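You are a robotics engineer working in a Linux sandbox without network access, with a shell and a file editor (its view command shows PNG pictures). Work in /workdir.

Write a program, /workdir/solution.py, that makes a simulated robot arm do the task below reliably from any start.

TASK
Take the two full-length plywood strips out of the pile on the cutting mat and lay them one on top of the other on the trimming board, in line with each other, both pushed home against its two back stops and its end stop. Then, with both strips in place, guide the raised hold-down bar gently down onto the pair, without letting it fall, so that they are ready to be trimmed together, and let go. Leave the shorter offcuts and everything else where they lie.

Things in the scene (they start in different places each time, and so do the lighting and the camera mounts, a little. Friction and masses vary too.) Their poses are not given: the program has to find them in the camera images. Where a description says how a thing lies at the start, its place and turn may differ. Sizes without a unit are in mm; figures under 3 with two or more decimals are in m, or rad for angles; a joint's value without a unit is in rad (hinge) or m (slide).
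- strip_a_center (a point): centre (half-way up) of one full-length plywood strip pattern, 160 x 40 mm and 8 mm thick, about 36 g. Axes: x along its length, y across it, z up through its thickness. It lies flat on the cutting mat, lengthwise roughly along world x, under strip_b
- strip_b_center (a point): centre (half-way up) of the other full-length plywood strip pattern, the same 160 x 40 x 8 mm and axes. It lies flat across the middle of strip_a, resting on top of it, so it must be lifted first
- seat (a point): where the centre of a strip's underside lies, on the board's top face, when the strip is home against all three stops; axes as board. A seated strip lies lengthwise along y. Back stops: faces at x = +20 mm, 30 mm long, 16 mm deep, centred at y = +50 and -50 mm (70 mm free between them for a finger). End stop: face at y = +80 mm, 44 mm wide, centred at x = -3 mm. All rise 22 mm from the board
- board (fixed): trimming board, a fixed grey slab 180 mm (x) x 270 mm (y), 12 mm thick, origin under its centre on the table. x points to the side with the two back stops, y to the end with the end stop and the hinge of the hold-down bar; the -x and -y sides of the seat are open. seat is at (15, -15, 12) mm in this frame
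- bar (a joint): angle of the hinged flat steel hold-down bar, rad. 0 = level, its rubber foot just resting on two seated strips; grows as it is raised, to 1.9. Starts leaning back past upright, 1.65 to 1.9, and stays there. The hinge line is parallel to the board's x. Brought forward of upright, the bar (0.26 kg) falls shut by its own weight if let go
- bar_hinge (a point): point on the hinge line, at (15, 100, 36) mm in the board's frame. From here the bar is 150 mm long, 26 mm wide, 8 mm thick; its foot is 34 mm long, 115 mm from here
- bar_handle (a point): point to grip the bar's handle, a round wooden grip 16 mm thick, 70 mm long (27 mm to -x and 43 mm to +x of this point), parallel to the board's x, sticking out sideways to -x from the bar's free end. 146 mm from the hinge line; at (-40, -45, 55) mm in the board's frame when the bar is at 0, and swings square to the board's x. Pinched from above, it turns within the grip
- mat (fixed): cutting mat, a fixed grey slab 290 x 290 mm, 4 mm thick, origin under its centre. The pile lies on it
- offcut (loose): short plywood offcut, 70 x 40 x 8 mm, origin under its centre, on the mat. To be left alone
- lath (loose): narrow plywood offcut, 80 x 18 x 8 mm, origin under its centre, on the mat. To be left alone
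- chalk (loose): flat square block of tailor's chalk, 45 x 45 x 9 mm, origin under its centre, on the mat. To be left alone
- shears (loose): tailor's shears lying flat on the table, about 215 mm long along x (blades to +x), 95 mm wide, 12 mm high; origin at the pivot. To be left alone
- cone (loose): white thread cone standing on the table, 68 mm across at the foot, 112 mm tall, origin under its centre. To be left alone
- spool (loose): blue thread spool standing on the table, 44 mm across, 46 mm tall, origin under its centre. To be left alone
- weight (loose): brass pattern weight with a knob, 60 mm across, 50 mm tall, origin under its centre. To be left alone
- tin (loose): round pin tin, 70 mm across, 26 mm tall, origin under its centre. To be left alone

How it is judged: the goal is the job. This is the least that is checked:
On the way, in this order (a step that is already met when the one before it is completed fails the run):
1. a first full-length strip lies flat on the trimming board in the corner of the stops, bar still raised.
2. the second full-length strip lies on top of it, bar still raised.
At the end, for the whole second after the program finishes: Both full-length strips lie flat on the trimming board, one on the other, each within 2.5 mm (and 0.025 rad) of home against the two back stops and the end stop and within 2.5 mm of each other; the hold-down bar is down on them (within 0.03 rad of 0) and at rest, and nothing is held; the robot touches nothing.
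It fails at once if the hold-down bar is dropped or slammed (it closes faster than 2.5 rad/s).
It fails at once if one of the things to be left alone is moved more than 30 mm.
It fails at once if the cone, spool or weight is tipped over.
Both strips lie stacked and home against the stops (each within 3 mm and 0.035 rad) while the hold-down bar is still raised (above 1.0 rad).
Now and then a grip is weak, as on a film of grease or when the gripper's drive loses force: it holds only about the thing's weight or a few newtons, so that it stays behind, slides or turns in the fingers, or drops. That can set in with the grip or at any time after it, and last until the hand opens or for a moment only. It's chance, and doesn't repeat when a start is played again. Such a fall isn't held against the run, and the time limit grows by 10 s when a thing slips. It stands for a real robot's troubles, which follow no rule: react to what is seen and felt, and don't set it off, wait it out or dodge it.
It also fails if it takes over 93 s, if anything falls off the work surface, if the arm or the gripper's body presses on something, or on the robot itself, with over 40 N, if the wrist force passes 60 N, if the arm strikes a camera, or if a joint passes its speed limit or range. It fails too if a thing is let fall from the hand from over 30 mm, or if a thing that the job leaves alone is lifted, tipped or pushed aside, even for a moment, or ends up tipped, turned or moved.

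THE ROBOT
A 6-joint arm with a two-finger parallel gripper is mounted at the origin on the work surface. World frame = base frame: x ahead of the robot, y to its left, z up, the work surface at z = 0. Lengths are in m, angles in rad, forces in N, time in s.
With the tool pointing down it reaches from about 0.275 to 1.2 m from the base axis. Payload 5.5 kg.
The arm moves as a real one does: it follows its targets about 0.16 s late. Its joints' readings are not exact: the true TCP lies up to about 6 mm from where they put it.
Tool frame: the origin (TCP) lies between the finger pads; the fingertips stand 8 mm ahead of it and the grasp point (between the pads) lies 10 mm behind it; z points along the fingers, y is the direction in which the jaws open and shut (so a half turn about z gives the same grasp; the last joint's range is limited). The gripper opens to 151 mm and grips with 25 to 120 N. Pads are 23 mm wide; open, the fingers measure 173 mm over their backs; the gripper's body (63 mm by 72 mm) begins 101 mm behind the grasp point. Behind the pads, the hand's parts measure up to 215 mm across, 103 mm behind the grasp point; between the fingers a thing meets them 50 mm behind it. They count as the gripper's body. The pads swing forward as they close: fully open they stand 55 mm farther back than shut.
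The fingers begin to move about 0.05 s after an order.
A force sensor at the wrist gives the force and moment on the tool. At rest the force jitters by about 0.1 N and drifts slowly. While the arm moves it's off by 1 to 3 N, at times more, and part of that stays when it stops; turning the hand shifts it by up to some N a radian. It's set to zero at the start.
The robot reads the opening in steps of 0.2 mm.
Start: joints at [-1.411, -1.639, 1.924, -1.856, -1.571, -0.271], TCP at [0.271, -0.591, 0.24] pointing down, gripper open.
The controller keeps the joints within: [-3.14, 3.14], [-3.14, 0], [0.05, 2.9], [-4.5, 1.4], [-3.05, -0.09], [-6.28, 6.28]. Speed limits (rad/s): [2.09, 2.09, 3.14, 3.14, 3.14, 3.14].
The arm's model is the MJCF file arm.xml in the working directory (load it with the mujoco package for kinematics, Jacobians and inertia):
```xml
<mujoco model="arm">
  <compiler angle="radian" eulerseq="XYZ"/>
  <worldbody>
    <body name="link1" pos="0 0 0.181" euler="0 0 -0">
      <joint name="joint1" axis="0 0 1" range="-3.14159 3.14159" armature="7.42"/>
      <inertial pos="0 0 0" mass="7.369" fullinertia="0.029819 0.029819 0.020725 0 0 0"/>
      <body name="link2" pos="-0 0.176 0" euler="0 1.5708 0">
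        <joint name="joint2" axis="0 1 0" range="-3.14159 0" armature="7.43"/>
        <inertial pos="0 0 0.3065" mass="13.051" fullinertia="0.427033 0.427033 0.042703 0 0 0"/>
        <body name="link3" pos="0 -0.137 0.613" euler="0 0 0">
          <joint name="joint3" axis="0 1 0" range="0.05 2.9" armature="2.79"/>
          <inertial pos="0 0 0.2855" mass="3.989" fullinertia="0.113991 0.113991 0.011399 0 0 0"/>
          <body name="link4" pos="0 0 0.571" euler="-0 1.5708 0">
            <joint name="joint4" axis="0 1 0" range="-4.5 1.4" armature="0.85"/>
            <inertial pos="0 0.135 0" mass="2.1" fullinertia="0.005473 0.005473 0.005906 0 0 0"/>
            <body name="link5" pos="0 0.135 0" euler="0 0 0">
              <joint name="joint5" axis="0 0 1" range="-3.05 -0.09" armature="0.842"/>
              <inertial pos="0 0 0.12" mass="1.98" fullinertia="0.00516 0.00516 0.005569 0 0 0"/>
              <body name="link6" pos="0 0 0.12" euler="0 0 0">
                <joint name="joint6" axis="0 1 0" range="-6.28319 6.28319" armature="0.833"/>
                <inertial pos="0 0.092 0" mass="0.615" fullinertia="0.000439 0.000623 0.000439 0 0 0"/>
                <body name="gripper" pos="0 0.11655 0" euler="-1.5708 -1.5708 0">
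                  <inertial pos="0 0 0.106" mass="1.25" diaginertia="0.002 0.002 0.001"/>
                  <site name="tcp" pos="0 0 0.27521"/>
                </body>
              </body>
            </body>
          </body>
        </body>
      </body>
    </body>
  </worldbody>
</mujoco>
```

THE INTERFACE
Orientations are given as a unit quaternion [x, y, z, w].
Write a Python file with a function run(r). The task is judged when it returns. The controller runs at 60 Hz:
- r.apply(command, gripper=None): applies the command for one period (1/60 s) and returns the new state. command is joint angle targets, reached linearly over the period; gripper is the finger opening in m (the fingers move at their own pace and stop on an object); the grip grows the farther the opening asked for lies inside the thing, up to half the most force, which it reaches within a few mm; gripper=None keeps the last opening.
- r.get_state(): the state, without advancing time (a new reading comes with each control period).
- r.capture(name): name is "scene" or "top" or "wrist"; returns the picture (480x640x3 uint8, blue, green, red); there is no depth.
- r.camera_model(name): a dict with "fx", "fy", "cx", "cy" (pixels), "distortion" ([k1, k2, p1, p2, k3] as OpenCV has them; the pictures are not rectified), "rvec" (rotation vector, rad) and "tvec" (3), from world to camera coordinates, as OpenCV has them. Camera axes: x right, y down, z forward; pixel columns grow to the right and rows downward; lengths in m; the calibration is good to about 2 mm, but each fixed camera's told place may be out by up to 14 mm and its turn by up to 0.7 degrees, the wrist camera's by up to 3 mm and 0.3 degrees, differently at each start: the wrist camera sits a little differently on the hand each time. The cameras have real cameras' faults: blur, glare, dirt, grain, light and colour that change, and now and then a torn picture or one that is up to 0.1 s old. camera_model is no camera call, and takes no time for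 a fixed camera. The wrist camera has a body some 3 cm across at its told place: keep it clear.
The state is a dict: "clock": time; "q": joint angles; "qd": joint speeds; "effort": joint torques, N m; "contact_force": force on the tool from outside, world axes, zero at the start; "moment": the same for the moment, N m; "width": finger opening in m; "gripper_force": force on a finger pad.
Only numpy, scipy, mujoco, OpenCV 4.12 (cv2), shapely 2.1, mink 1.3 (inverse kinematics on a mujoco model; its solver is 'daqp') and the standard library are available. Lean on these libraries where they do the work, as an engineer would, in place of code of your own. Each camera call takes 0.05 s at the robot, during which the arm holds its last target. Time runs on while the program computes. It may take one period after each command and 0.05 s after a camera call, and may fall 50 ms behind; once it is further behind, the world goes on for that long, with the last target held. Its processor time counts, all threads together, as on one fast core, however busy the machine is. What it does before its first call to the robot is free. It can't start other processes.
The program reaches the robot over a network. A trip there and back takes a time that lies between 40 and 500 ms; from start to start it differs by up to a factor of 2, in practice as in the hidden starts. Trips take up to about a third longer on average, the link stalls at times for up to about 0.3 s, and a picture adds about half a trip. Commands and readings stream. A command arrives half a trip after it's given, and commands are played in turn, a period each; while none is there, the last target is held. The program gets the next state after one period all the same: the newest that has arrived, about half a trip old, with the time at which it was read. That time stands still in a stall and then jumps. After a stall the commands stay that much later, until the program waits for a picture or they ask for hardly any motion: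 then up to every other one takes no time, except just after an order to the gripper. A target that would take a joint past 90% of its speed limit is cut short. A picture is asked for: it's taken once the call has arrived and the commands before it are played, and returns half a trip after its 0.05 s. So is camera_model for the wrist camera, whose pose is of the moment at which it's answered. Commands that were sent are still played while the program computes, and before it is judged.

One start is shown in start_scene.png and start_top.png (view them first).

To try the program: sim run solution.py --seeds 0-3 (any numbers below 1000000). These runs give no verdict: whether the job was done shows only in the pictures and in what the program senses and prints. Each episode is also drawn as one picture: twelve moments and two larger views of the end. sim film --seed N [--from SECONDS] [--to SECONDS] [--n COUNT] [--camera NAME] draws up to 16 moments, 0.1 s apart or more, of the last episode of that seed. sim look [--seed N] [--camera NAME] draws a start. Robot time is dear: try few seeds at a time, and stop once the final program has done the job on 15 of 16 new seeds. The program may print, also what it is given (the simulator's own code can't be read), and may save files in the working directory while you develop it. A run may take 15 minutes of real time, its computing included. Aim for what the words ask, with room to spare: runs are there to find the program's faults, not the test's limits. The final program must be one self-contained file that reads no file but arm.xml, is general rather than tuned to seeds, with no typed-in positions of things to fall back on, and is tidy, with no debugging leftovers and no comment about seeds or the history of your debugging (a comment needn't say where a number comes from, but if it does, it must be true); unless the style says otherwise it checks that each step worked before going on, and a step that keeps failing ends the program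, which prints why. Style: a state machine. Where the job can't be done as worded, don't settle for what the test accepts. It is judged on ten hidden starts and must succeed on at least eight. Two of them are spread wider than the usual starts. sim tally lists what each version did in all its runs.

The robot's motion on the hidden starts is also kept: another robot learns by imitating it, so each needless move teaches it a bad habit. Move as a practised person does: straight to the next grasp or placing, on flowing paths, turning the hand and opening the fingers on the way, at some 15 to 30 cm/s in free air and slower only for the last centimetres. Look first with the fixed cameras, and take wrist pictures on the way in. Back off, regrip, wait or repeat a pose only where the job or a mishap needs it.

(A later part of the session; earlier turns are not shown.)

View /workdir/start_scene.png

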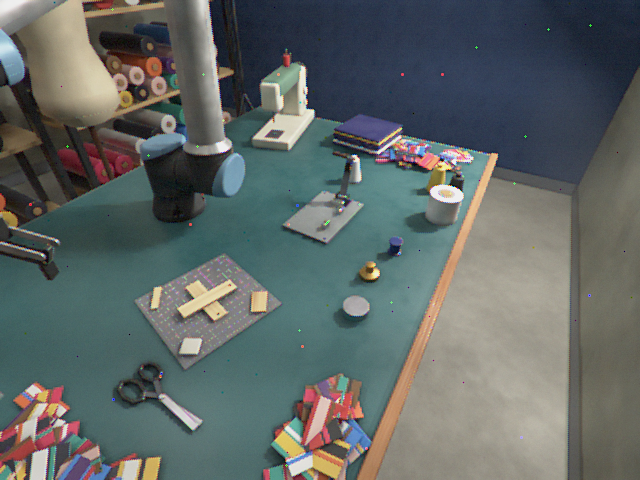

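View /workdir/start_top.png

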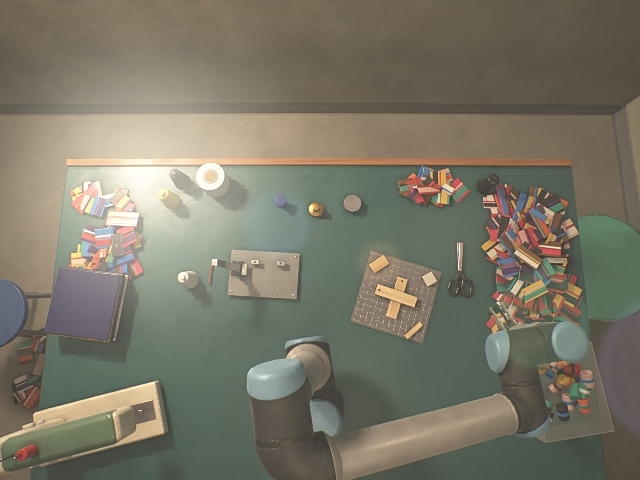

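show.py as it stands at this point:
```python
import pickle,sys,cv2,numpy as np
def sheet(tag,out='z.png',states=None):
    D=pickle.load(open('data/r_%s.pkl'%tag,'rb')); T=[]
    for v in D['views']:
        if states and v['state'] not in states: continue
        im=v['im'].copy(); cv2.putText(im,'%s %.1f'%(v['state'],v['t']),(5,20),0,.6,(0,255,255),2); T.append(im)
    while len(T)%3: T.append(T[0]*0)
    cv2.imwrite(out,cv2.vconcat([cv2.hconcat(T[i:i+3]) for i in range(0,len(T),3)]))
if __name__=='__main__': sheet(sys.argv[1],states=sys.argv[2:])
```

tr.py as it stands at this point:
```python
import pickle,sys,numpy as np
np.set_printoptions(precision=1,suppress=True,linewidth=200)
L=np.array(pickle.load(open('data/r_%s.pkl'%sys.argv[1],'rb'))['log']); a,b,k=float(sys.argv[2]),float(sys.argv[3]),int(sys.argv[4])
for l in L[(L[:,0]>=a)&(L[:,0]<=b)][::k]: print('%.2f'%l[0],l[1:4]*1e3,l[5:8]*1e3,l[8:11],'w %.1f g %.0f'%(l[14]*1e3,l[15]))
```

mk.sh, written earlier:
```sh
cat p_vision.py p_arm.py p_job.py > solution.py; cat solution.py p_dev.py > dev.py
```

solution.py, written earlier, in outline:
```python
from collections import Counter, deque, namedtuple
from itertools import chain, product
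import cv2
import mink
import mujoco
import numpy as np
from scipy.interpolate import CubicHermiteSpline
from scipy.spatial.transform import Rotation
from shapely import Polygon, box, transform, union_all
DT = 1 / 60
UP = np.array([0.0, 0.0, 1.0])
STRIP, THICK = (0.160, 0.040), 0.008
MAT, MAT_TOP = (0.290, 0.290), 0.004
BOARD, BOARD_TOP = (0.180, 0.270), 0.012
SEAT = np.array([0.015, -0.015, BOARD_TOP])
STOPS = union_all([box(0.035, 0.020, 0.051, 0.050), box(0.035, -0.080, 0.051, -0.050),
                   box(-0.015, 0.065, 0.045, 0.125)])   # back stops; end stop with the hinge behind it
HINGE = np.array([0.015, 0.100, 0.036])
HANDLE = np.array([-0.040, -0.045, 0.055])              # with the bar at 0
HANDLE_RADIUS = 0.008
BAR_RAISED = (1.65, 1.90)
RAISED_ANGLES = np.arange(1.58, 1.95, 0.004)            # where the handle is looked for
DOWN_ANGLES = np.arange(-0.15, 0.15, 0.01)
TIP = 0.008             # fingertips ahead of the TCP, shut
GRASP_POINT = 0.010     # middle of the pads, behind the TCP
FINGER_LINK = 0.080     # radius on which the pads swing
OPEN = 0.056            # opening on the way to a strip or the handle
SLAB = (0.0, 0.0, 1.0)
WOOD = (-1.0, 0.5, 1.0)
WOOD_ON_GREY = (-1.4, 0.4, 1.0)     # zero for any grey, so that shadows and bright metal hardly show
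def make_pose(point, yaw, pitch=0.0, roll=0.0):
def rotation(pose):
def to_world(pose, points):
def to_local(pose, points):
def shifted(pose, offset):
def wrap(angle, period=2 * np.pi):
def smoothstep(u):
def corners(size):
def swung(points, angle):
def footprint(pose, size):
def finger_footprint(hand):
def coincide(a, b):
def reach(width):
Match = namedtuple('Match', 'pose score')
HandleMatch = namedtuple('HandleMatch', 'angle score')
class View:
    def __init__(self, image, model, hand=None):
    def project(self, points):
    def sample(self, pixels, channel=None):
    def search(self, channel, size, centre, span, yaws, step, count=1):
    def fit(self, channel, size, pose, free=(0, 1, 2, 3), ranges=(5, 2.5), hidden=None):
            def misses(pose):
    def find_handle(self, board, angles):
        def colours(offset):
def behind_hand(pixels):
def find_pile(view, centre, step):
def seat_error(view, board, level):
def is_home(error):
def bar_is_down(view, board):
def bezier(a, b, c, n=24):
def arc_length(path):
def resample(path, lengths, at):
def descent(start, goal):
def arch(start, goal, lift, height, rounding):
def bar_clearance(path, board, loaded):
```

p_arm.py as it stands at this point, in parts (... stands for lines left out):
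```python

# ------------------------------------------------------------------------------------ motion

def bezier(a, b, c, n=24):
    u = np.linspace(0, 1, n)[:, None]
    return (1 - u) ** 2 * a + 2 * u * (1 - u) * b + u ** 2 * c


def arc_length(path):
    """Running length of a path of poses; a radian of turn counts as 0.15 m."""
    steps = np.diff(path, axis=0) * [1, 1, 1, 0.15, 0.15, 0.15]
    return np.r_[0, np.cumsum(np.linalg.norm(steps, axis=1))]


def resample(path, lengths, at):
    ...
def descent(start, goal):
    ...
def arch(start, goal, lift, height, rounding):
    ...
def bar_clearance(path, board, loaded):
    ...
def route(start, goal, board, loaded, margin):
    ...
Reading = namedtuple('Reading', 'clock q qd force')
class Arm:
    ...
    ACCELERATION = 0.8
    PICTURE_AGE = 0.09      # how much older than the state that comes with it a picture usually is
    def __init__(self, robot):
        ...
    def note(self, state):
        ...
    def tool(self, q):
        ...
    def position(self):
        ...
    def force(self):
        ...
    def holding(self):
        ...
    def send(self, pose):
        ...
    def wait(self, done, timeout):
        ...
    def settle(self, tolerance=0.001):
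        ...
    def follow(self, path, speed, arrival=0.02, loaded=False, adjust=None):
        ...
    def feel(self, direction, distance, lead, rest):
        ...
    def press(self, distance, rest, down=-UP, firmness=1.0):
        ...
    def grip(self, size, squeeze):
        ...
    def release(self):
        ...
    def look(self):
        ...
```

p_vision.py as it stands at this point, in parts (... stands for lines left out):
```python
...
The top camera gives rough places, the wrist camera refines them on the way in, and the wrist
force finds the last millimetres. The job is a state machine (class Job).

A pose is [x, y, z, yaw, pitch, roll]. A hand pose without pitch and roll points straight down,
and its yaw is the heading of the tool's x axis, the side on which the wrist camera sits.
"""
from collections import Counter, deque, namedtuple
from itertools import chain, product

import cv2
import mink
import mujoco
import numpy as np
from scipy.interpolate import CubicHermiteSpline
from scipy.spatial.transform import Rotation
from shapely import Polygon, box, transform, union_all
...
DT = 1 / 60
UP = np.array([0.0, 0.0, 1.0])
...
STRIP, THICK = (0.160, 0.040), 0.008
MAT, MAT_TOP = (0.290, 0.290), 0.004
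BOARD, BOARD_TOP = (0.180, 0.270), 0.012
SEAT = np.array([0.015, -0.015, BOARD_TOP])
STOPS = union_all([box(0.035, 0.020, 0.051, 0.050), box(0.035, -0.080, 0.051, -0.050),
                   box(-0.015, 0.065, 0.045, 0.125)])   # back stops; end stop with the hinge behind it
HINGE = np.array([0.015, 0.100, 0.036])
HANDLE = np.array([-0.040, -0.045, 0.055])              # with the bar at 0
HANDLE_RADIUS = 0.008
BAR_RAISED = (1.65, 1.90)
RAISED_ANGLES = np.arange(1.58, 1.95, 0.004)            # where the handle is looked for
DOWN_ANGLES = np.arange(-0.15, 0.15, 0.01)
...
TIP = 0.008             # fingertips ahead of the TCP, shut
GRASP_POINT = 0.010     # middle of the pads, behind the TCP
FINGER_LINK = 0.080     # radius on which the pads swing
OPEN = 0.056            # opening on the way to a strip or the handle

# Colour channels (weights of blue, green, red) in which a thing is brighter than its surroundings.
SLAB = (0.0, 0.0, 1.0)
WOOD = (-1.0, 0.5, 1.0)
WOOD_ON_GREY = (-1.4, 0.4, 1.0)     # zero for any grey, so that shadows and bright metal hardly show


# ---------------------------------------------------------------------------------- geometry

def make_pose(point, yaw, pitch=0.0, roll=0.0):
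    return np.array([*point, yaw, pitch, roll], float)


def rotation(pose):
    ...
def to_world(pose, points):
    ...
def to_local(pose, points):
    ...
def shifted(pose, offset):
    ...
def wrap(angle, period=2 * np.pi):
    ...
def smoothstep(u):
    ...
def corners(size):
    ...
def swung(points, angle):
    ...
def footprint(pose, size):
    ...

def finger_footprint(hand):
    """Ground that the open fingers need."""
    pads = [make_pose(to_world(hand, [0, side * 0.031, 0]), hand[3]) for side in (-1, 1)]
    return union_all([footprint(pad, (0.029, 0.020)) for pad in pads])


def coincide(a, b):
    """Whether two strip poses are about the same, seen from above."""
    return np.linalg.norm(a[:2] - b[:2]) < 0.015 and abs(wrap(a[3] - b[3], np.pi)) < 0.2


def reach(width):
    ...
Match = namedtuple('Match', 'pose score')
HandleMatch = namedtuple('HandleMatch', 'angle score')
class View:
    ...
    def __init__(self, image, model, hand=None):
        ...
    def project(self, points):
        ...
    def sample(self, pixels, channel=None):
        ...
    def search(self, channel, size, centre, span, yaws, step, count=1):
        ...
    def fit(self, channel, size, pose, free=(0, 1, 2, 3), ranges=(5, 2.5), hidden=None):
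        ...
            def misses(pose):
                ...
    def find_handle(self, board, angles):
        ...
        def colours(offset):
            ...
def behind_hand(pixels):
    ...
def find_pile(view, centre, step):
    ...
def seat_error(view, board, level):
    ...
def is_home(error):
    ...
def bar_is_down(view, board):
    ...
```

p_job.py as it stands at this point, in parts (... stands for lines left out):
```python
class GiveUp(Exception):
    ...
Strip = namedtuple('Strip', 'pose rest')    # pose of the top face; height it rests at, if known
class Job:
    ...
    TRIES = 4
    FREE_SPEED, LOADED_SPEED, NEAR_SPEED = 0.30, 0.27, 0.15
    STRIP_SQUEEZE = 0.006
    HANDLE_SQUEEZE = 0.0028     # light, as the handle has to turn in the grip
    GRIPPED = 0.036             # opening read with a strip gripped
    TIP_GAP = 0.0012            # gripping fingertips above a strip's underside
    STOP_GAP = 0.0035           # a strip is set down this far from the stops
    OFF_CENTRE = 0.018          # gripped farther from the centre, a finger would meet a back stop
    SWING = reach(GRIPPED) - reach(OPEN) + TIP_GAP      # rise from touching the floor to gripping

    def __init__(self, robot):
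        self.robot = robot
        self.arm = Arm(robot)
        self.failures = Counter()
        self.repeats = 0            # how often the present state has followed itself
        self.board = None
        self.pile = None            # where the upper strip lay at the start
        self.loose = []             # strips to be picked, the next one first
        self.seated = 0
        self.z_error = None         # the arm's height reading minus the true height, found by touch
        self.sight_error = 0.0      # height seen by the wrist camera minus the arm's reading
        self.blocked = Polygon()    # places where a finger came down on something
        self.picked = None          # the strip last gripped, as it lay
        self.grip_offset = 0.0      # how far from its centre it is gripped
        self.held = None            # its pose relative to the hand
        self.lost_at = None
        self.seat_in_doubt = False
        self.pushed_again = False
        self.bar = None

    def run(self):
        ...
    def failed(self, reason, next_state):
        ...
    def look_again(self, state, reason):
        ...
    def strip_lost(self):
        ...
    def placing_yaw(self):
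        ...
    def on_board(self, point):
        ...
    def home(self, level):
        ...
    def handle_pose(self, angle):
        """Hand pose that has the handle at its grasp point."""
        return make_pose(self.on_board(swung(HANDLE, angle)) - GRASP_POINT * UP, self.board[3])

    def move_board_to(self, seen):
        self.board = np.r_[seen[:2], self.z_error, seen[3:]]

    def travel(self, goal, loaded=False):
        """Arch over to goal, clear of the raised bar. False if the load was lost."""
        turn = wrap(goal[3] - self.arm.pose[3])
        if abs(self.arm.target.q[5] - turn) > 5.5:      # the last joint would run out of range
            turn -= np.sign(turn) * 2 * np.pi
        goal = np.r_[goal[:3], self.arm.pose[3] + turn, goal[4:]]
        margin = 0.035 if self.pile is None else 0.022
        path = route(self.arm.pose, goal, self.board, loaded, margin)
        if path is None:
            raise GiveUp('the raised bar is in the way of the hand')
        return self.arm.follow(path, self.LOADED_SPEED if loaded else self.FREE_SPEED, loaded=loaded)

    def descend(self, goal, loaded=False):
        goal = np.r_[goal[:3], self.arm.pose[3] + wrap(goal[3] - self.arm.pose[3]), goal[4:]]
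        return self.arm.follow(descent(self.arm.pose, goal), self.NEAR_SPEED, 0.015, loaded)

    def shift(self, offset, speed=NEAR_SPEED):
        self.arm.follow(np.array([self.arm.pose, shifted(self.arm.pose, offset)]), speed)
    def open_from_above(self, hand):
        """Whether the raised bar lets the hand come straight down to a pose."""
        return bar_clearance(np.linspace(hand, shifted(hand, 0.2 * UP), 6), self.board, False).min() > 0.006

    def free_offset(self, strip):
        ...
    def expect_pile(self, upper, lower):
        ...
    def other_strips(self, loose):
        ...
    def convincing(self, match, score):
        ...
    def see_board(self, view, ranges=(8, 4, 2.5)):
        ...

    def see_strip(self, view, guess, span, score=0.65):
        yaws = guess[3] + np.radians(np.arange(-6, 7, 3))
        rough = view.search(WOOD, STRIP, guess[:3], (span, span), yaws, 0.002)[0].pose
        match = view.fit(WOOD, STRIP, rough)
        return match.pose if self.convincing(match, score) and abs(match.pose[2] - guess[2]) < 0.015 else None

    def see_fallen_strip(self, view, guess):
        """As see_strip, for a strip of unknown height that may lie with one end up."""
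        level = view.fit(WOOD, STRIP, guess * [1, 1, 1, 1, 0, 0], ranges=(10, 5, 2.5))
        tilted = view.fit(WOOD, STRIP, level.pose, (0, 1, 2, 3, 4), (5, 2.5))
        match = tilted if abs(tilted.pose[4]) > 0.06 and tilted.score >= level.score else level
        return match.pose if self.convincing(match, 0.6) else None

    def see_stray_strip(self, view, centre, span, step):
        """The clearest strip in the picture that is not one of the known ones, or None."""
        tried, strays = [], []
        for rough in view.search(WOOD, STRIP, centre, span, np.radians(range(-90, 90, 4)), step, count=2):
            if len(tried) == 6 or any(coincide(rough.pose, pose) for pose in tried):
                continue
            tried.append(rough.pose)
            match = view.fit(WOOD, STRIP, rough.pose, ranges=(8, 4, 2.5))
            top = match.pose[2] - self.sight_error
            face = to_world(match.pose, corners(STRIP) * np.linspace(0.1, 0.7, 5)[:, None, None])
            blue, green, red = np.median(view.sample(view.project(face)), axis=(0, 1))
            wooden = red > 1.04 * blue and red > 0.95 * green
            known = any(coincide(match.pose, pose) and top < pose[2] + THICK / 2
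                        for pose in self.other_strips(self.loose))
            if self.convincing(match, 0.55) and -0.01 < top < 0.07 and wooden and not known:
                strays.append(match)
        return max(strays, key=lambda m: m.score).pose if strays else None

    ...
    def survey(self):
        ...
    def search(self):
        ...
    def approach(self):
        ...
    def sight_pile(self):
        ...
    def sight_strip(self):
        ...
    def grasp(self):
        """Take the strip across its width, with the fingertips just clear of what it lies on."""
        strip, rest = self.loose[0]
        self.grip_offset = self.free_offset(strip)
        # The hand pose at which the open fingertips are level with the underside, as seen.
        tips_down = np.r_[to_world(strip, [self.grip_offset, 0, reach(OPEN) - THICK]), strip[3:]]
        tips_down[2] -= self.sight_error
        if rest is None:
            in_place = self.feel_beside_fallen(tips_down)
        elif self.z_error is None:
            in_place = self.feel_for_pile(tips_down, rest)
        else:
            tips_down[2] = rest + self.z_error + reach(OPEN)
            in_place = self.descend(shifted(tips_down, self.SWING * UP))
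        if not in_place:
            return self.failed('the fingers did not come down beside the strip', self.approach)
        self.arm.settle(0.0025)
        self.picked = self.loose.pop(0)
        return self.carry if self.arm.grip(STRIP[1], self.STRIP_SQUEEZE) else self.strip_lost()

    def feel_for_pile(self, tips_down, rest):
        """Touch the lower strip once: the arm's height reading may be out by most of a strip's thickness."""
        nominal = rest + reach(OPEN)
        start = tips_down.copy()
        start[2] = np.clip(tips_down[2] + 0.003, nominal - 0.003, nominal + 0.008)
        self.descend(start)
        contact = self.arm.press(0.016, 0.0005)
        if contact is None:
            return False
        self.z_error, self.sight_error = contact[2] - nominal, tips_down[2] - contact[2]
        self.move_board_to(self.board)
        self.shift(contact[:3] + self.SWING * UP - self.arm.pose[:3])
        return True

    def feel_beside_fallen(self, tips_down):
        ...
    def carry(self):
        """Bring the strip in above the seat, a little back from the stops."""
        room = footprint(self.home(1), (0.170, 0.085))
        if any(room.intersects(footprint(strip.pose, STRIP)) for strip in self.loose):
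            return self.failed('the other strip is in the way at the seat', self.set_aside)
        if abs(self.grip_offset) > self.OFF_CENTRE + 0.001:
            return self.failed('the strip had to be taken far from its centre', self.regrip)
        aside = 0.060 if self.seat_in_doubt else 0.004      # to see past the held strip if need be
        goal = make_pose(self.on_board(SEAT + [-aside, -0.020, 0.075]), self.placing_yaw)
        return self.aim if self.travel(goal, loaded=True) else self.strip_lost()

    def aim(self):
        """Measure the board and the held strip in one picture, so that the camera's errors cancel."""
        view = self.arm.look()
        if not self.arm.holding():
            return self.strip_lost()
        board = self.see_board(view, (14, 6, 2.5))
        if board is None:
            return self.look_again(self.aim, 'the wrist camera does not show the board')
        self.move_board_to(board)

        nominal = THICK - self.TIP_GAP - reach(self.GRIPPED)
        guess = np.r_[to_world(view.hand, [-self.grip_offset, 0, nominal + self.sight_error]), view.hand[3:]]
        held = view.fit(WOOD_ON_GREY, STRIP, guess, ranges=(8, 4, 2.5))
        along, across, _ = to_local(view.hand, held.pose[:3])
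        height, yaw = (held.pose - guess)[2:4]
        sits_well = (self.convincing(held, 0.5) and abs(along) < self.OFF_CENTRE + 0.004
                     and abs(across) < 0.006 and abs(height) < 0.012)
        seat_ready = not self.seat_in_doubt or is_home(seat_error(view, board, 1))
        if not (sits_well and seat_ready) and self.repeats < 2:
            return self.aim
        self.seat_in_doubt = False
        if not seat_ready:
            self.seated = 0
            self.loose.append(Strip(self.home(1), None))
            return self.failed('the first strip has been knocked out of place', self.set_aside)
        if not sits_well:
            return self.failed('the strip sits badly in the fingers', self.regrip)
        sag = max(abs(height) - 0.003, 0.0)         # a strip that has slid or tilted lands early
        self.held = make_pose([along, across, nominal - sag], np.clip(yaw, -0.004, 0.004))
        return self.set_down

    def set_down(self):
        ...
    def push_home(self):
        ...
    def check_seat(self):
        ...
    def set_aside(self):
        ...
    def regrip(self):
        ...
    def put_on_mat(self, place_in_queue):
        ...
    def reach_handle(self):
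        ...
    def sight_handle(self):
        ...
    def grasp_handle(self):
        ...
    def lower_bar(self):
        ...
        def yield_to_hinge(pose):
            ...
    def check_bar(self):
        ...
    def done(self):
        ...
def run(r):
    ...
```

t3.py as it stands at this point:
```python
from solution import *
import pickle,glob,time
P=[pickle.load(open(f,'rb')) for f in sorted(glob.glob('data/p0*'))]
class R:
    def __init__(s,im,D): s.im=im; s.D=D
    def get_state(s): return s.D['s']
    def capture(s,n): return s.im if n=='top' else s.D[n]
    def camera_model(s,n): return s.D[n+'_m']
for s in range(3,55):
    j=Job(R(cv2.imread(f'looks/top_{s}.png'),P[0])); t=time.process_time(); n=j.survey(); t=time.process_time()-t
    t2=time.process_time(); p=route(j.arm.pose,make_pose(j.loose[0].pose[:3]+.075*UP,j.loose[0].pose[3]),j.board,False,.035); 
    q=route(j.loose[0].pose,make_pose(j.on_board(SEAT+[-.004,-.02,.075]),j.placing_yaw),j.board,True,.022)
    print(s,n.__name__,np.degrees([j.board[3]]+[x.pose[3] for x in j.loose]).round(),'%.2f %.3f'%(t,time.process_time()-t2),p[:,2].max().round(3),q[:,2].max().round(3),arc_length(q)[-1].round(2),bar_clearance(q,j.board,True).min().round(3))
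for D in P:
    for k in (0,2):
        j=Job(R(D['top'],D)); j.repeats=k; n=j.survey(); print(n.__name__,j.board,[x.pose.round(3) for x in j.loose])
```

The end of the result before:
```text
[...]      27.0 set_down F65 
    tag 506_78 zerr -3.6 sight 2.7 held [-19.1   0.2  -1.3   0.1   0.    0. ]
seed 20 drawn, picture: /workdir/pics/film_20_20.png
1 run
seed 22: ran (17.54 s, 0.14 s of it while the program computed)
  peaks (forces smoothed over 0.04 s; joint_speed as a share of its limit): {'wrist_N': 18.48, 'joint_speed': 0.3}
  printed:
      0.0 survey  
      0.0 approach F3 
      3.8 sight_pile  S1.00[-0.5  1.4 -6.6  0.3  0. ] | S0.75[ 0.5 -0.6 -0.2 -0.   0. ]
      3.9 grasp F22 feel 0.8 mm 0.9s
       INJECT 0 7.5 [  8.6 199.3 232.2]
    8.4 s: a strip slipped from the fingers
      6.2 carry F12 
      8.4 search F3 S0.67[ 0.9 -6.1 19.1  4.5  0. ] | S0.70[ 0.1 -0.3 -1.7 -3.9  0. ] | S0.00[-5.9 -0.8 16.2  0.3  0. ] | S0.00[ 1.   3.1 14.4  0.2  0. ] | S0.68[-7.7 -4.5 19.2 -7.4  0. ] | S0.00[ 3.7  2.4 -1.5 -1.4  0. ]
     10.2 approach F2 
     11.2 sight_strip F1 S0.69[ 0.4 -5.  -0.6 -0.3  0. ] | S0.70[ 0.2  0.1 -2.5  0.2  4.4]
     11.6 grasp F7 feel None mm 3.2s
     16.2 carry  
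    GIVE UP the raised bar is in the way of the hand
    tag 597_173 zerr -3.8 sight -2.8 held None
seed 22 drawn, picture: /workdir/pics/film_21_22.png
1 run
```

```bash
cd /workdir; python show.py 485_203 search sight_strip; cp z.png z1.png; python show.py 597_173 search sight_strip sight_pile; cp z.png z2.png; python show.py 506_78 search sight_strip aim; python -c "
import cv2
cv2.imwrite('z.png',cv2.vconcat([cv2.imread('z1.png'),cv2.imread('z2.png'),cv2.imread('z.png')[480:]]))"; python tr.py 506_78 27.2 28.1 3; python -c "
import pickle
print(pickle.load(open('data/r_506_78.pkl','rb'))['views'][-1]['board'])"; python tr.py 485_203 15.7 16.2 3
```

View /workdir/z.png

```text
27.22 [ 498.2 -290.5   70.6] [ 481.  -289.8   80.7] [0.8 0.3 0.3] w 36.1 g 62
27.26 [ 505.2 -290.8   67.9] [ 483.4 -289.9   78.8] [ 1.3 -0.4  0.4] w 36.1 g 62
27.31 [ 512.2 -291.1   65.2] [ 487.5 -290.1   76.3] [ 1.4 -1.  -0.2] w 36.1 g 62
27.36 [ 519.1 -291.4   62.4] [ 492.6 -290.3   73.7] [ 1.8  0.2 -0.3] w 36.1 g 62
27.42 [ 526.  -291.7   59.3] [ 499.5 -290.6   70.5] [1.1 0.  0.3] w 36.1 g 62
27.46 [ 532.2 -291.9   55.7] [ 504.8 -290.9   68.3] [2.1 0.2 0.5] w 36.1 g 62
27.51 [ 535.8 -292.1   52. ] [ 511.5 -291.2   65.6] [1.8 0.6 0.1] w 36.1 g 62
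27.57 [ 536.2 -292.1   47.7] [ 519.3 -291.5   62.2] [2.3 0.6 0. ] w 36.1 g 62
27.62 [ 536.2 -292.1   42.6] [ 525.4 -291.9   58.9] [ 2.9 -0.   0.1] w 36.1 g 62
27.67 [ 536.2 -292.1   38.7] [ 530.  -292.    55.4] [3.1 0.1 0.6] w 36.1 g 62
27.71 [ 536.2 -292.1   35.7] [ 532.5 -292.2   52.1] [3.6 0.5 0.4] w 36.1 g 62
27.76 [ 536.2 -292.1   33.3] [ 534.3 -292.2   47.8] [ 2.4 -0.1 -0.5] w 36.1 g 62
27.82 [ 536.2 -292.1   31.5] [ 535.2 -292.1   43. ] [ 2.9  0.2 -0.6] w 36.1 g 62
27.86 [ 536.2 -292.1   30.1] [ 535.6 -292.    39.9] [ 2.6  0.2 -0.7] w 36.1 g 62
27.92 [ 536.2 -292.1   29.1] [ 535.8 -292.    36.4] [ 2.4  0.4 -0.9] w 36.1 g 62
27.97 [ 536.2 -292.1   28.5] [ 536.1 -292.2   34.2] [-5.6  6.3 29.9] w 36.1 g 80
[ 0.5238228  -0.25448889 -0.00360156  0.00439795  0.          0.        ]
15.71 [395.2 215.   21.6] [401.7 215.8  42.7] [-1.9  0.1  0.8] w 56.0 g 0
15.76 [395.2 215.   16. ] [399.  215.6  37.6] [-2.8 -0.2  0.2] w 56.0 g 0
15.80 [395.2 215.   11.7] [397.3 215.4  32.7] [-3.  -0.1 -0.7] w 56.0 g 0
15.86 [395.2 215.    8.4] [396.1 215.3  25.9] [-2.3  0.4 -0.8] w 56.0 g 0
15.91 [395.2 215.    5.8] [395.6 215.2  20.5] [-1.8  0.4 -0.8] w 56.0 g 0
15.96 [395.2 215.    3.9] [395.3 215.1  15.8] [-1.2 -0.5 -1.4] w 56.0 g 0
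16.01 [395.2 215.    2.3] [395.2 215.1  11.9] [-1.1  0.4 -1.6] w 56.0 g 0
16.06 [395.2 215.    1.2] [395.2 215.    8.7] [-1.   0.6 -0.6] w 56.0 g 0
16.11 [395.2 215.    0.3] [395.1 215.    6.1] [-1.8  0.2  1.6] w 56.0 g 2
```

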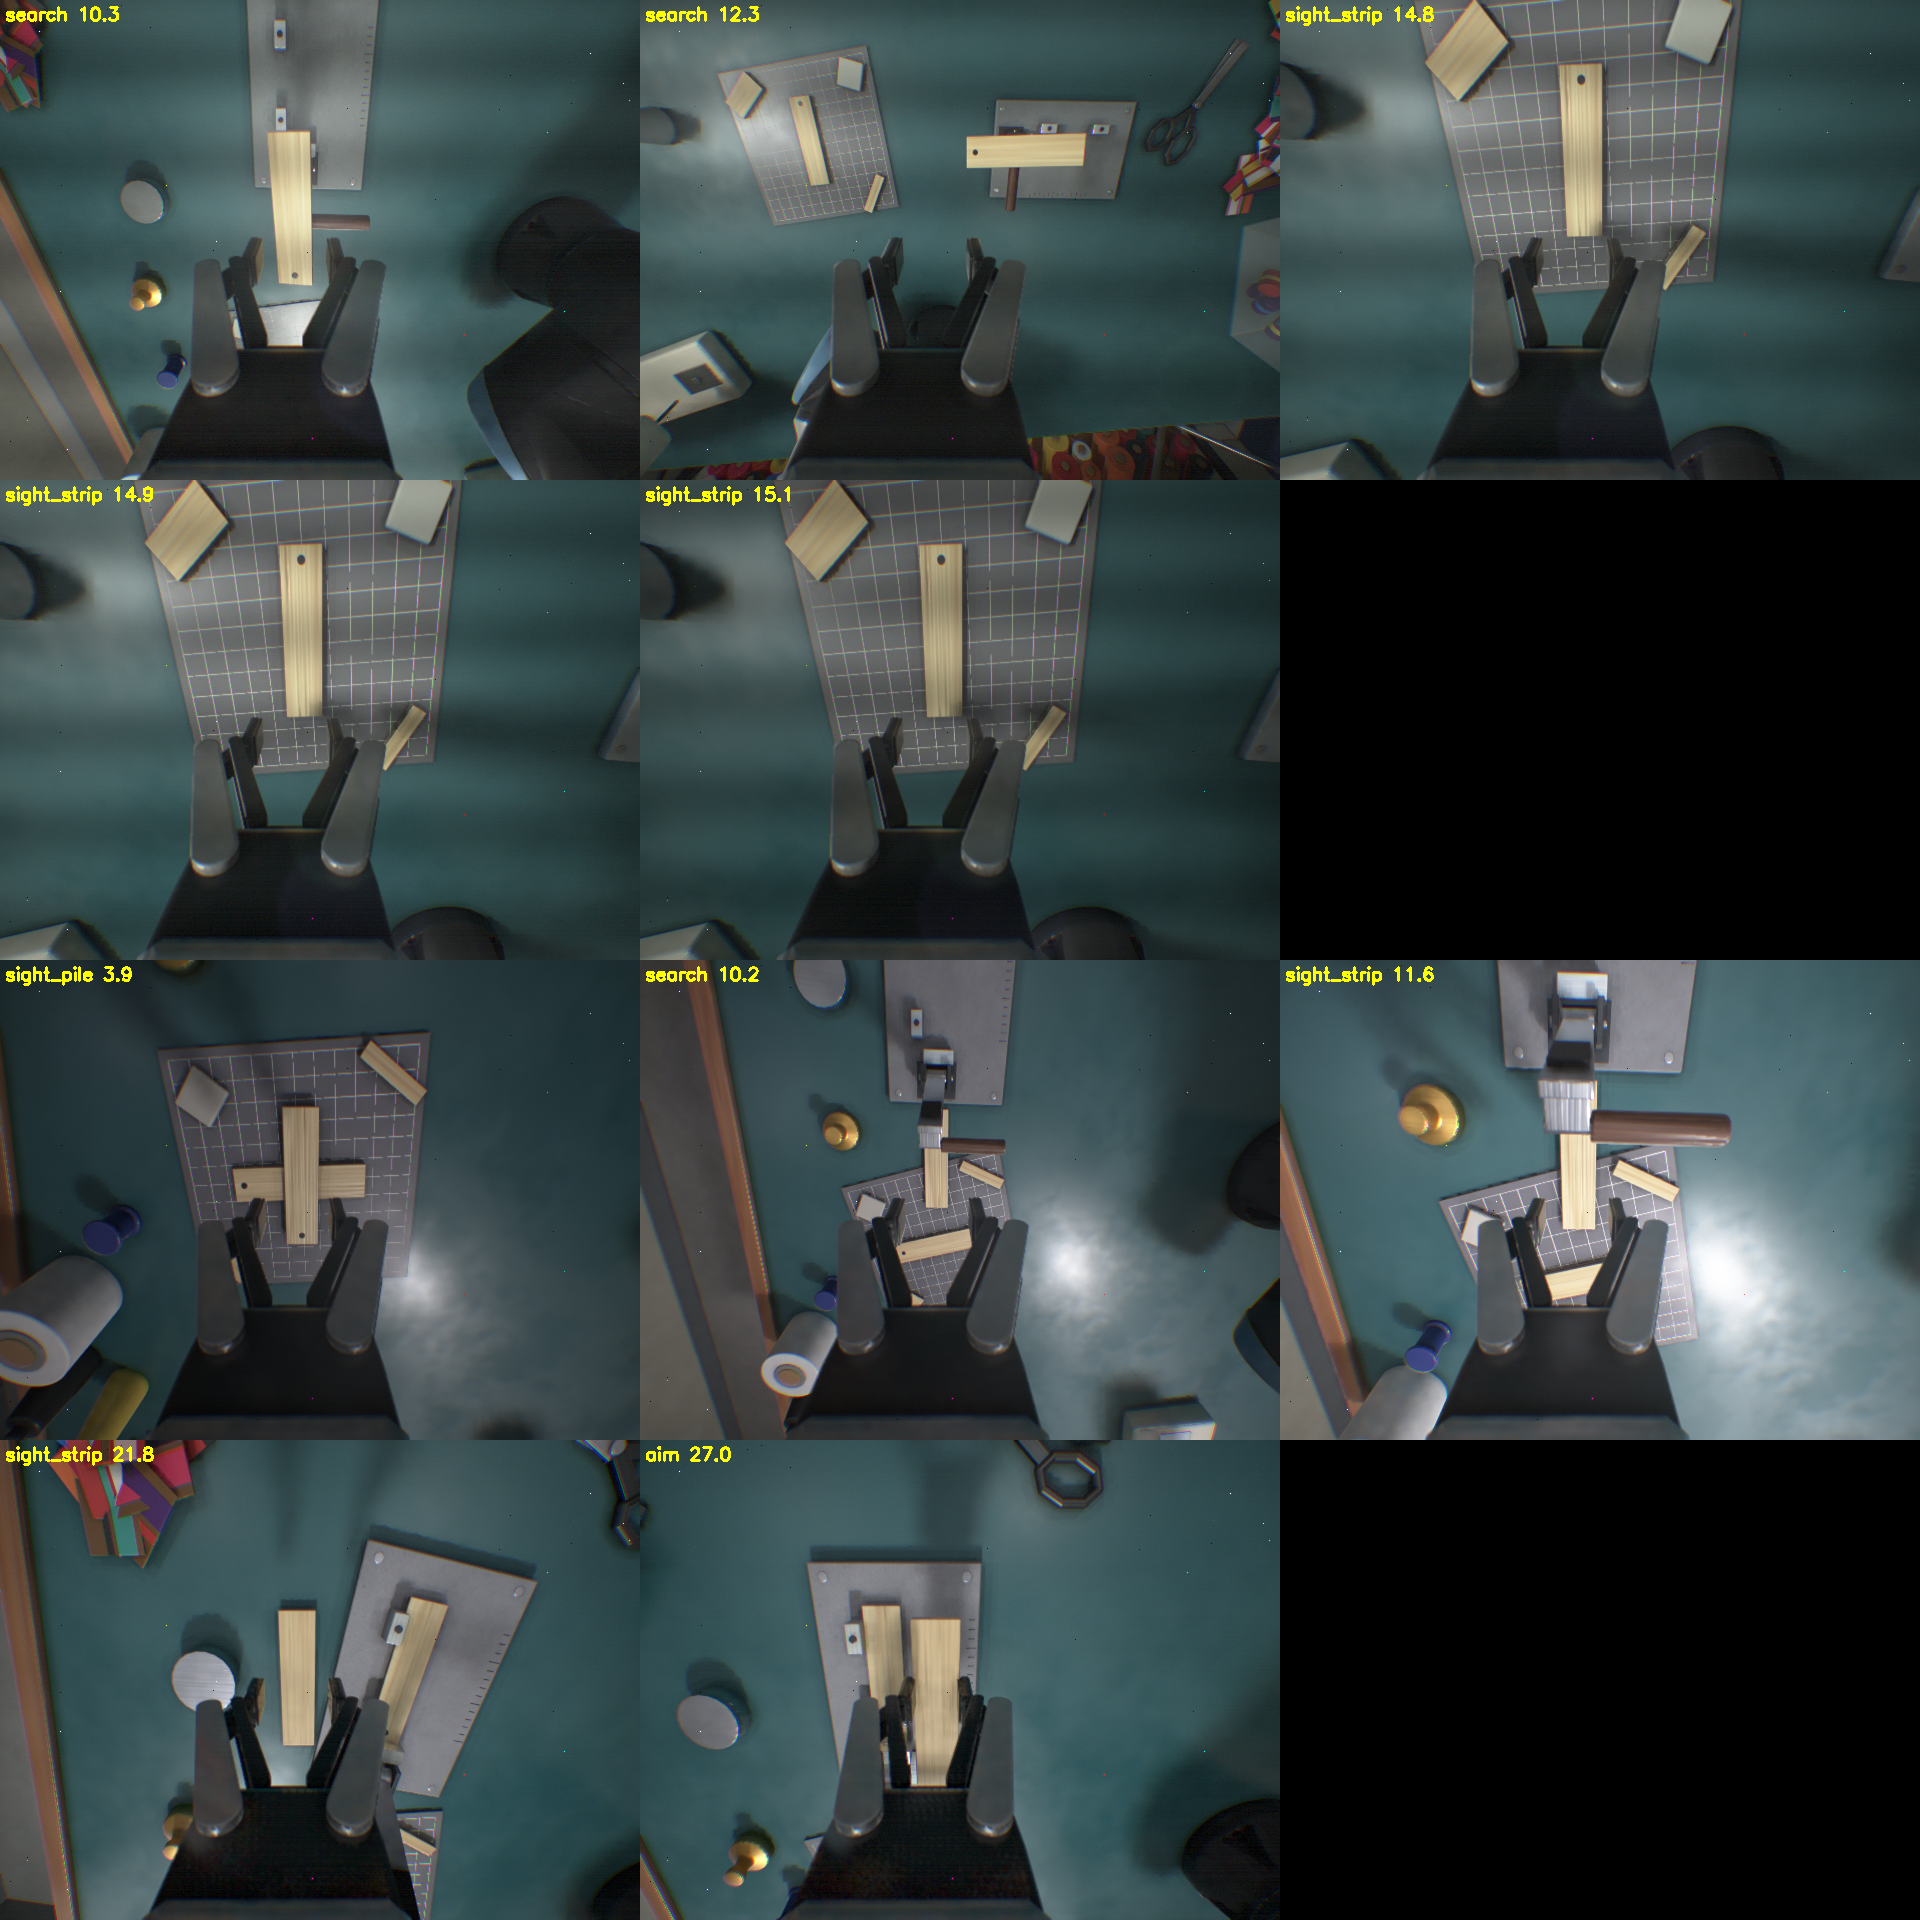

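```bash
cd /workdir; python - <<'E'
def sub(s,a,b):
    assert s.count(a)==1,(s.count(a),a)
    return s.replace(a,b)
s=open('p_arm.py').read()
a=s.index("def bezier"); b=s.index("def arc_length")
s=s[:a]+'''def bezier(a, b, c, u):
    u = u[:, None]
    return (1 - u) ** 2 * a + 2 * u * (1 - u) * b + u ** 2 * c


'''+s[b:]
a=s.index("def arch("); b=s.index("Reading = ")
s=s[:a]+'''def arch(start, goal, lift, height, rounding=(0.5, 0.5), bow=None):
    """Path that rises by lift, curves over at the height and comes straight down on goal.

    rounding gives the shares of the way that the two curves take; bow is a place it bends towards.
    """
    u = np.linspace(0, 1, 32)
    first, top_a, top_b, last = np.array([[0, start[2] + lift], [0, height], [1, height], [1, goal[2] + 0.015]])
    share, z = np.vstack([[0, start[2]], bezier(first, top_a, top_a + [rounding[0], 0], u),
                          bezier(top_b - [rounding[1], 0], top_b, last, u), [1, goal[2]]]).T
    bow = (start + goal) / 2 if bow is None else bow
    points = np.c_[bezier(start[:2], bow[:2], goal[:2], share), z]
    lengths = np.r_[0, np.cumsum(np.linalg.norm(np.diff(points, axis=0), axis=1))]
    at = np.linspace(0, lengths[-1], 80)
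    turned = smoothstep((at - lift) / max(0.85 * lengths[-1] - lift, 0.01))
    return np.c_[resample(points, lengths, at), start[3:] + turned[:, None] * (goal - start)[3:]]


BAR_POINTS = [[x, y, z] for x in (0.002, 0.028) for y in (0.05, 0.0, -0.055) for z in (0.028, 0.044)]
HANDLE_POINTS = [HANDLE + [x, 0, HANDLE_RADIUS] for x in (-0.027, 0.0, 0.035, 0.068)]
RAISED_BAR = np.vstack([swung(BAR_POINTS + HANDLE_POINTS, angle) for angle in BAR_RAISED])


def bar_clearance(path, board, overhang=0.0):
    """Distance from the raised bar, at each pose of a path, of the hand and a strip that overhangs it."""
    local = (to_world(board, RAISED_BAR) - path[:, None, :3]) @ Rotation.from_euler('ZYX', path[:, 3:]).as_matrix()
    parts = [([0, 0, 0.02], [max(overhang, 0.012), 0.040, 0.030]),      # fingers and strip
             ([0, 0, 0.17], [0.037, 0.058, 0.135])]                     # links and body
    return np.min([np.linalg.norm(np.maximum(np.abs(local - centre) - half, 0), axis=2).min(1)
                   for centre, half in parts], axis=0)


def route(start, goal, board, overhang, margin):
    """A path from start to goal that stays clear of the raised bar, or None.

    It goes straight if it can, else round the bar, and only else over it: a strip that is dropped
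    from above the bar lands where it cannot be picked up.
    """
    # Close to the bar the hand cannot keep the whole margin, but it must not get much closer still.
    at_start, at_goal = bar_clearance(np.array([start, goal]), board, overhang)
    if at_goal < 0.005:
        return None
    margin = min(margin, 0.8 * at_start, 0.8 * at_goal)
    distance = np.linalg.norm((goal - start)[:2])
    lift = np.clip(0.055 - start[2], 0.0, 0.03)
    low = max(start[2] + lift, goal[2] + 0.015 + min(0.1 * distance, 0.035))

    def paths():
        if distance < 0.07 and lift == 0:
            yield np.linspace(start, goal, 20)
        yield arch(start, goal, lift, low)
        middle = to_local(board, (start + goal)[:3] / 2)[0]
        for out, side, y in product(np.arange(0.05, 0.36, 0.05), (1, -1), (0.13, 0.05)):
            path = arch(start, goal, lift, low, bow=to_world(board, [middle + side * out, y, 0]))
            if np.hypot(path[:, 0], path[:, 1]).min() > 0.33:       # well clear of the robot's base
                yield path
        for height, rounding in product((0.22, 0.24, 0.28), ((0.5, 0.5), (0.75, 0.2), (0.2, 0.75), (0.1, 0.1))):
            yield arch(start, goal, lift, max(height, low), rounding)

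    return next((path for path in paths() if bar_clearance(path, board, overhang).min() >= margin), None)


'''+s[b:]
open('p_arm.py','w').write(s)

s=open('p_vision.py').read()
s=sub(s,"import chain, product","import product")
s=sub(s,"WOOD = (-1.0, 0.5, 1.0)\n","WOOD = (-1.0, 0.5, 1.0)\n")
s=sub(s,"hardly show\n","hardly show\nBLOOM = 0.002           # blur makes a bright strip look larger, and so this much higher\n")
s=sub(s,'''    """Whether two strip poses are about the same, seen from above."""
    return np.linalg.norm(a[:2] - b[:2]) < 0.015 and abs''','''    """Whether two strip poses are about the same, seen from above."""
    apart = np.abs(to_local(b, a[:3]))
    return apart[0] < along and apart[1] < 0.015 and abs''')
s=sub(s,"def coincide(a, b):","def coincide(a, b, along=0.015):")
open('p_vision.py','w').write(s)

s=open('p_job.py').read()
s=sub(s,"        self.sight_error = 0.0      # height seen by the wrist camera minus the arm's reading\n","")
s=sub(s,"OFF_CENTRE = 0.018 ","OFF_CENTRE = 0.012 ")
a=s.index("    def travel("); b=s.index("    def descend(")
s=s[:a]+'''    def plan(self, goal, loaded):
        turn = wrap(goal[3] - self.arm.pose[3])
        if abs(self.arm.target.q[5] - turn) > 5.5:      # the last joint would run out of range
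            turn -= np.sign(turn) * 2 * np.pi
        goal = np.r_[goal[:3], self.arm.pose[3] + turn, goal[4:]]
        overhang = STRIP[0] / 2 + abs(self.grip_offset) if loaded else 0.0
        return route(self.arm.pose, goal, self.board, overhang, margin=0.035 if self.pile is None else 0.028)

    def travel(self, goal, loaded=False):
        """Move to goal through free air. False if the load was lost."""
        path = self.plan(goal, loaded)
        if path is None:
            raise GiveUp('the raised bar is in the way of the hand')
        return self.arm.follow(path, self.LOADED_SPEED if loaded else self.FREE_SPEED, loaded=loaded)

'''+s[b:]
s=sub(s,"self.board, False).min() > 0.006","self.board).min() > 0.006")
s=sub(s,"        return match.pose if self.convincing(match, 0.6) else None\n","""        near = np.linalg.norm(match.pose[:3] - guess[:3]) < 0.03
        return match.pose if match.score > 0.6 and near and self.lies_low(match.pose) else None
""")
s=sub(s,'''    def see_fallen_strip(''','''    def lies_low(self, strip, tolerance=0.005):
        """Whether a strip could be lying there: neither sunk in the table nor up in the air."""
        lowest = to_world(strip, corners(STRIP))[:, 2].min() - BLOOM - THICK - self.z_error
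        return -tolerance < lowest < 0.05

    def see_fallen_strip(''')
s=sub(s,"            top = match.pose[2] - self.sight_error\n","")
s=sub(s,"""            known = any(coincide(match.pose, pose) and top < pose[2] + THICK / 2
""","""            known = any(coincide(match.pose, pose, along=0.1) and match.pose[2] - BLOOM < pose[2] + THICK / 2
""")
s=sub(s,"if self.convincing(match, 0.55) and -0.01 < top < 0.07 and wooden and not known:","if self.convincing(match, 0.62) and self.lies_low(match.pose, 0.012) and wooden and not known:")
s=sub(s,"tips_down[2] -= self.sight_error","tips_down[2] -= BLOOM")
s=sub(s,"np.clip(tips_down[2] + 0.003, nominal - 0.003, nominal + 0.008)","np.clip(tips_down[2] + 0.0055, nominal - 0.002, nominal + 0.008)")
s=sub(s,"self.z_error, self.sight_error = contact[2] - nominal, tips_down[2] - contact[2]","self.z_error = contact[2] - nominal")
s=sub(s,"nominal + self.sight_error]","nominal]")
s=sub(s,"""        return self.aim if self.travel""","""        if self.picked.rest is None and self.plan(goal, loaded=True) is None:
            return self.failed('the bar is between the strip and the seat', self.regrip)
        return self.aim if self.travel""")
s=sub(s,"abs(along) < self.OFF_CENTRE + 0.004","abs(along) < self.OFF_CENTRE + 0.005")
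open('p_job.py','w').write(s)
E
. ./mk.sh; cat > t5.py <<'E'
from solution import *
import pickle,glob,time
P=[pickle.load(open(f,'rb')) for f in sorted(glob.glob('data/p0*'))]
class R:
    def __init__(s,im,D): s.im=im; s.D=D
    def get_state(s): return s.D['s']
    def capture(s,n): return s.im if n=='top' else s.D[n]
    def camera_model(s,n): return s.D[n+'_m']
T=[]
for s in range(3,55):
    im=cv2.imread(f'looks/top_{s}.png'); j=Job(R(im,P[0])); n=j.survey(); V=View(im,P[0]['top_m']); out=[]
    aim=make_pose(j.on_board(SEAT+[-.004,-.02,.075]),j.placing_yaw); b,a=(x.pose for x in j.loose)
    for st,g,oh,col in ((j.arm.pose,shifted(b,.075*UP),0,(255,255,255)),(b,aim,.08,(0,0,255)),(j.home(1),shifted(a,.075*UP),0,(0,255,0)),(a,aim,.08,(0,255,255)),(j.home(2),shifted(j.handle_pose(1.775),.065*UP),0,(255,0,0))):
        t=time.process_time(); p=route(st,g,j.board,oh,.028); t=time.process_time()-t
        out.append('%.2f/%.2f/%2d'%(arc_length(p)[-1],p[:,2].max(),t*1e3))
        cv2.polylines(im,[(V.project(p[:,:3]*[1,1,0])*16).astype(np.int32)],False,col,1,cv2.LINE_AA,4)
    if j.board[1]<0: T.append(cv2.resize(im[175:365,170:480],None,fx=1.2,fy=1.2)); print(s,out)
T=T[:20]; cv2.imwrite('z.png',cv2.vconcat([cv2.hconcat(T[i:i+5]) for i in range(0,20,5)]))
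E
python t5.py
```

View /workdir/z.png

```text
3 ['0.96/0.24/ 1', '0.74/0.14/20', '0.77/0.14/17', '0.90/0.24/26', '0.47/0.26/ 0']
5 ['1.03/0.24/ 1', '0.74/0.14/19', '0.74/0.14/15', '0.79/0.14/18', '0.47/0.26/ 0']
7 ['0.86/0.24/ 0', '0.60/0.14/14', '0.64/0.14/10', '0.69/0.14/13', '0.47/0.26/ 0']
9 ['0.96/0.24/ 0', '0.60/0.14/12', '0.62/0.14/10', '0.66/0.14/14', '0.47/0.26/ 1']
12 ['0.99/0.24/ 0', '0.79/0.14/13', '0.80/0.14/10', '0.84/0.14/13', '0.47/0.26/ 0']
13 ['0.97/0.24/ 1', '0.67/0.14/15', '0.73/0.14/14', '0.77/0.14/16', '0.47/0.26/ 0']
14 ['0.81/0.24/ 1', '0.62/0.14/18', '0.62/0.14/14', '0.68/0.14/18', '0.47/0.26/ 0']
16 ['0.97/0.24/ 0', '0.75/0.14/14', '0.73/0.14/ 9', '0.79/0.14/14', '0.47/0.26/ 0']
18 ['0.87/0.24/ 1', '0.66/0.14/20', '0.66/0.14/10', '0.71/0.14/16', '0.47/0.26/ 0']
19 ['0.93/0.24/ 1', '0.75/0.14/23', '0.74/0.14/12', '0.78/0.14/15', '0.47/0.26/ 1']
20 ['0.82/0.24/ 1', '0.70/0.24/27', '0.66/0.14/19', '0.75/0.24/28', '0.47/0.26/ 0']
22 ['0.91/0.24/ 1', '0.62/0.14/18', '0.63/0.14/15', '0.70/0.14/20', '0.47/0.26/ 0']
24 ['0.98/0.24/ 1', '0.75/0.14/21', '0.75/0.14/16', '0.79/0.14/16', '0.47/0.26/ 0']
27 ['0.84/0.24/ 1', '0.57/0.14/17', '0.59/0.14/10', '0.65/0.14/17', '0.47/0.26/ 1']
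31 ['0.88/0.24/ 1', '0.70/0.24/22', '0.65/0.24/23', '0.67/0.24/22', '0.47/0.26/ 0']
32 ['1.01/0.24/ 1', '0.64/0.14/18', '0.67/0.14/17', '0.72/0.24/23', '0.47/0.26/ 0']
33 ['0.92/0.24/ 0', '0.69/0.14/16', '0.75/0.14/13', '0.79/0.14/16', '0.47/0.26/ 1']
35 ['0.95/0.24/ 0', '0.73/0.14/15', '0.76/0.14/16', '0.77/0.14/15', '0.47/0.26/ 0']
37 ['0.94/0.24/ 1', '0.77/0.14/18', '0.82/0.14/16', '0.85/0.14/19', '0.47/0.26/ 0']
39 ['0.95/0.24/ 0', '0.67/0.14/16', '0.69/0.14/11', '0.74/0.14/15', '0.47/0.26/ 0']
40 ['0.82/0.24/ 0', '0.61/0.14/11', '0.65/0.14/ 8', '0.71/0.14/12', '0.47/0.26/ 0']
51 ['0.85/0.24/ 0', '0.55/0.14/12', '0.61/0.14/10', '0.65/0.14/12', '0.47/0.26/ 0']
52 ['0.84/0.24/ 0', '0.59/0.14/14', '0.63/0.14/11', '0.72/0.24/20', '0.47/0.26/ 0']
53 ['1.03/0.24/ 1', '0.66/0.14/19', '0.66/0.14/16', '0.72/0.14/20', '0.47/0.26/ 0']
54 ['0.88/0.24/ 0', '0.66/0.14/15', '0.71/0.14/12', '0.74/0.14/15', '0.47/0.26/ 0']
```

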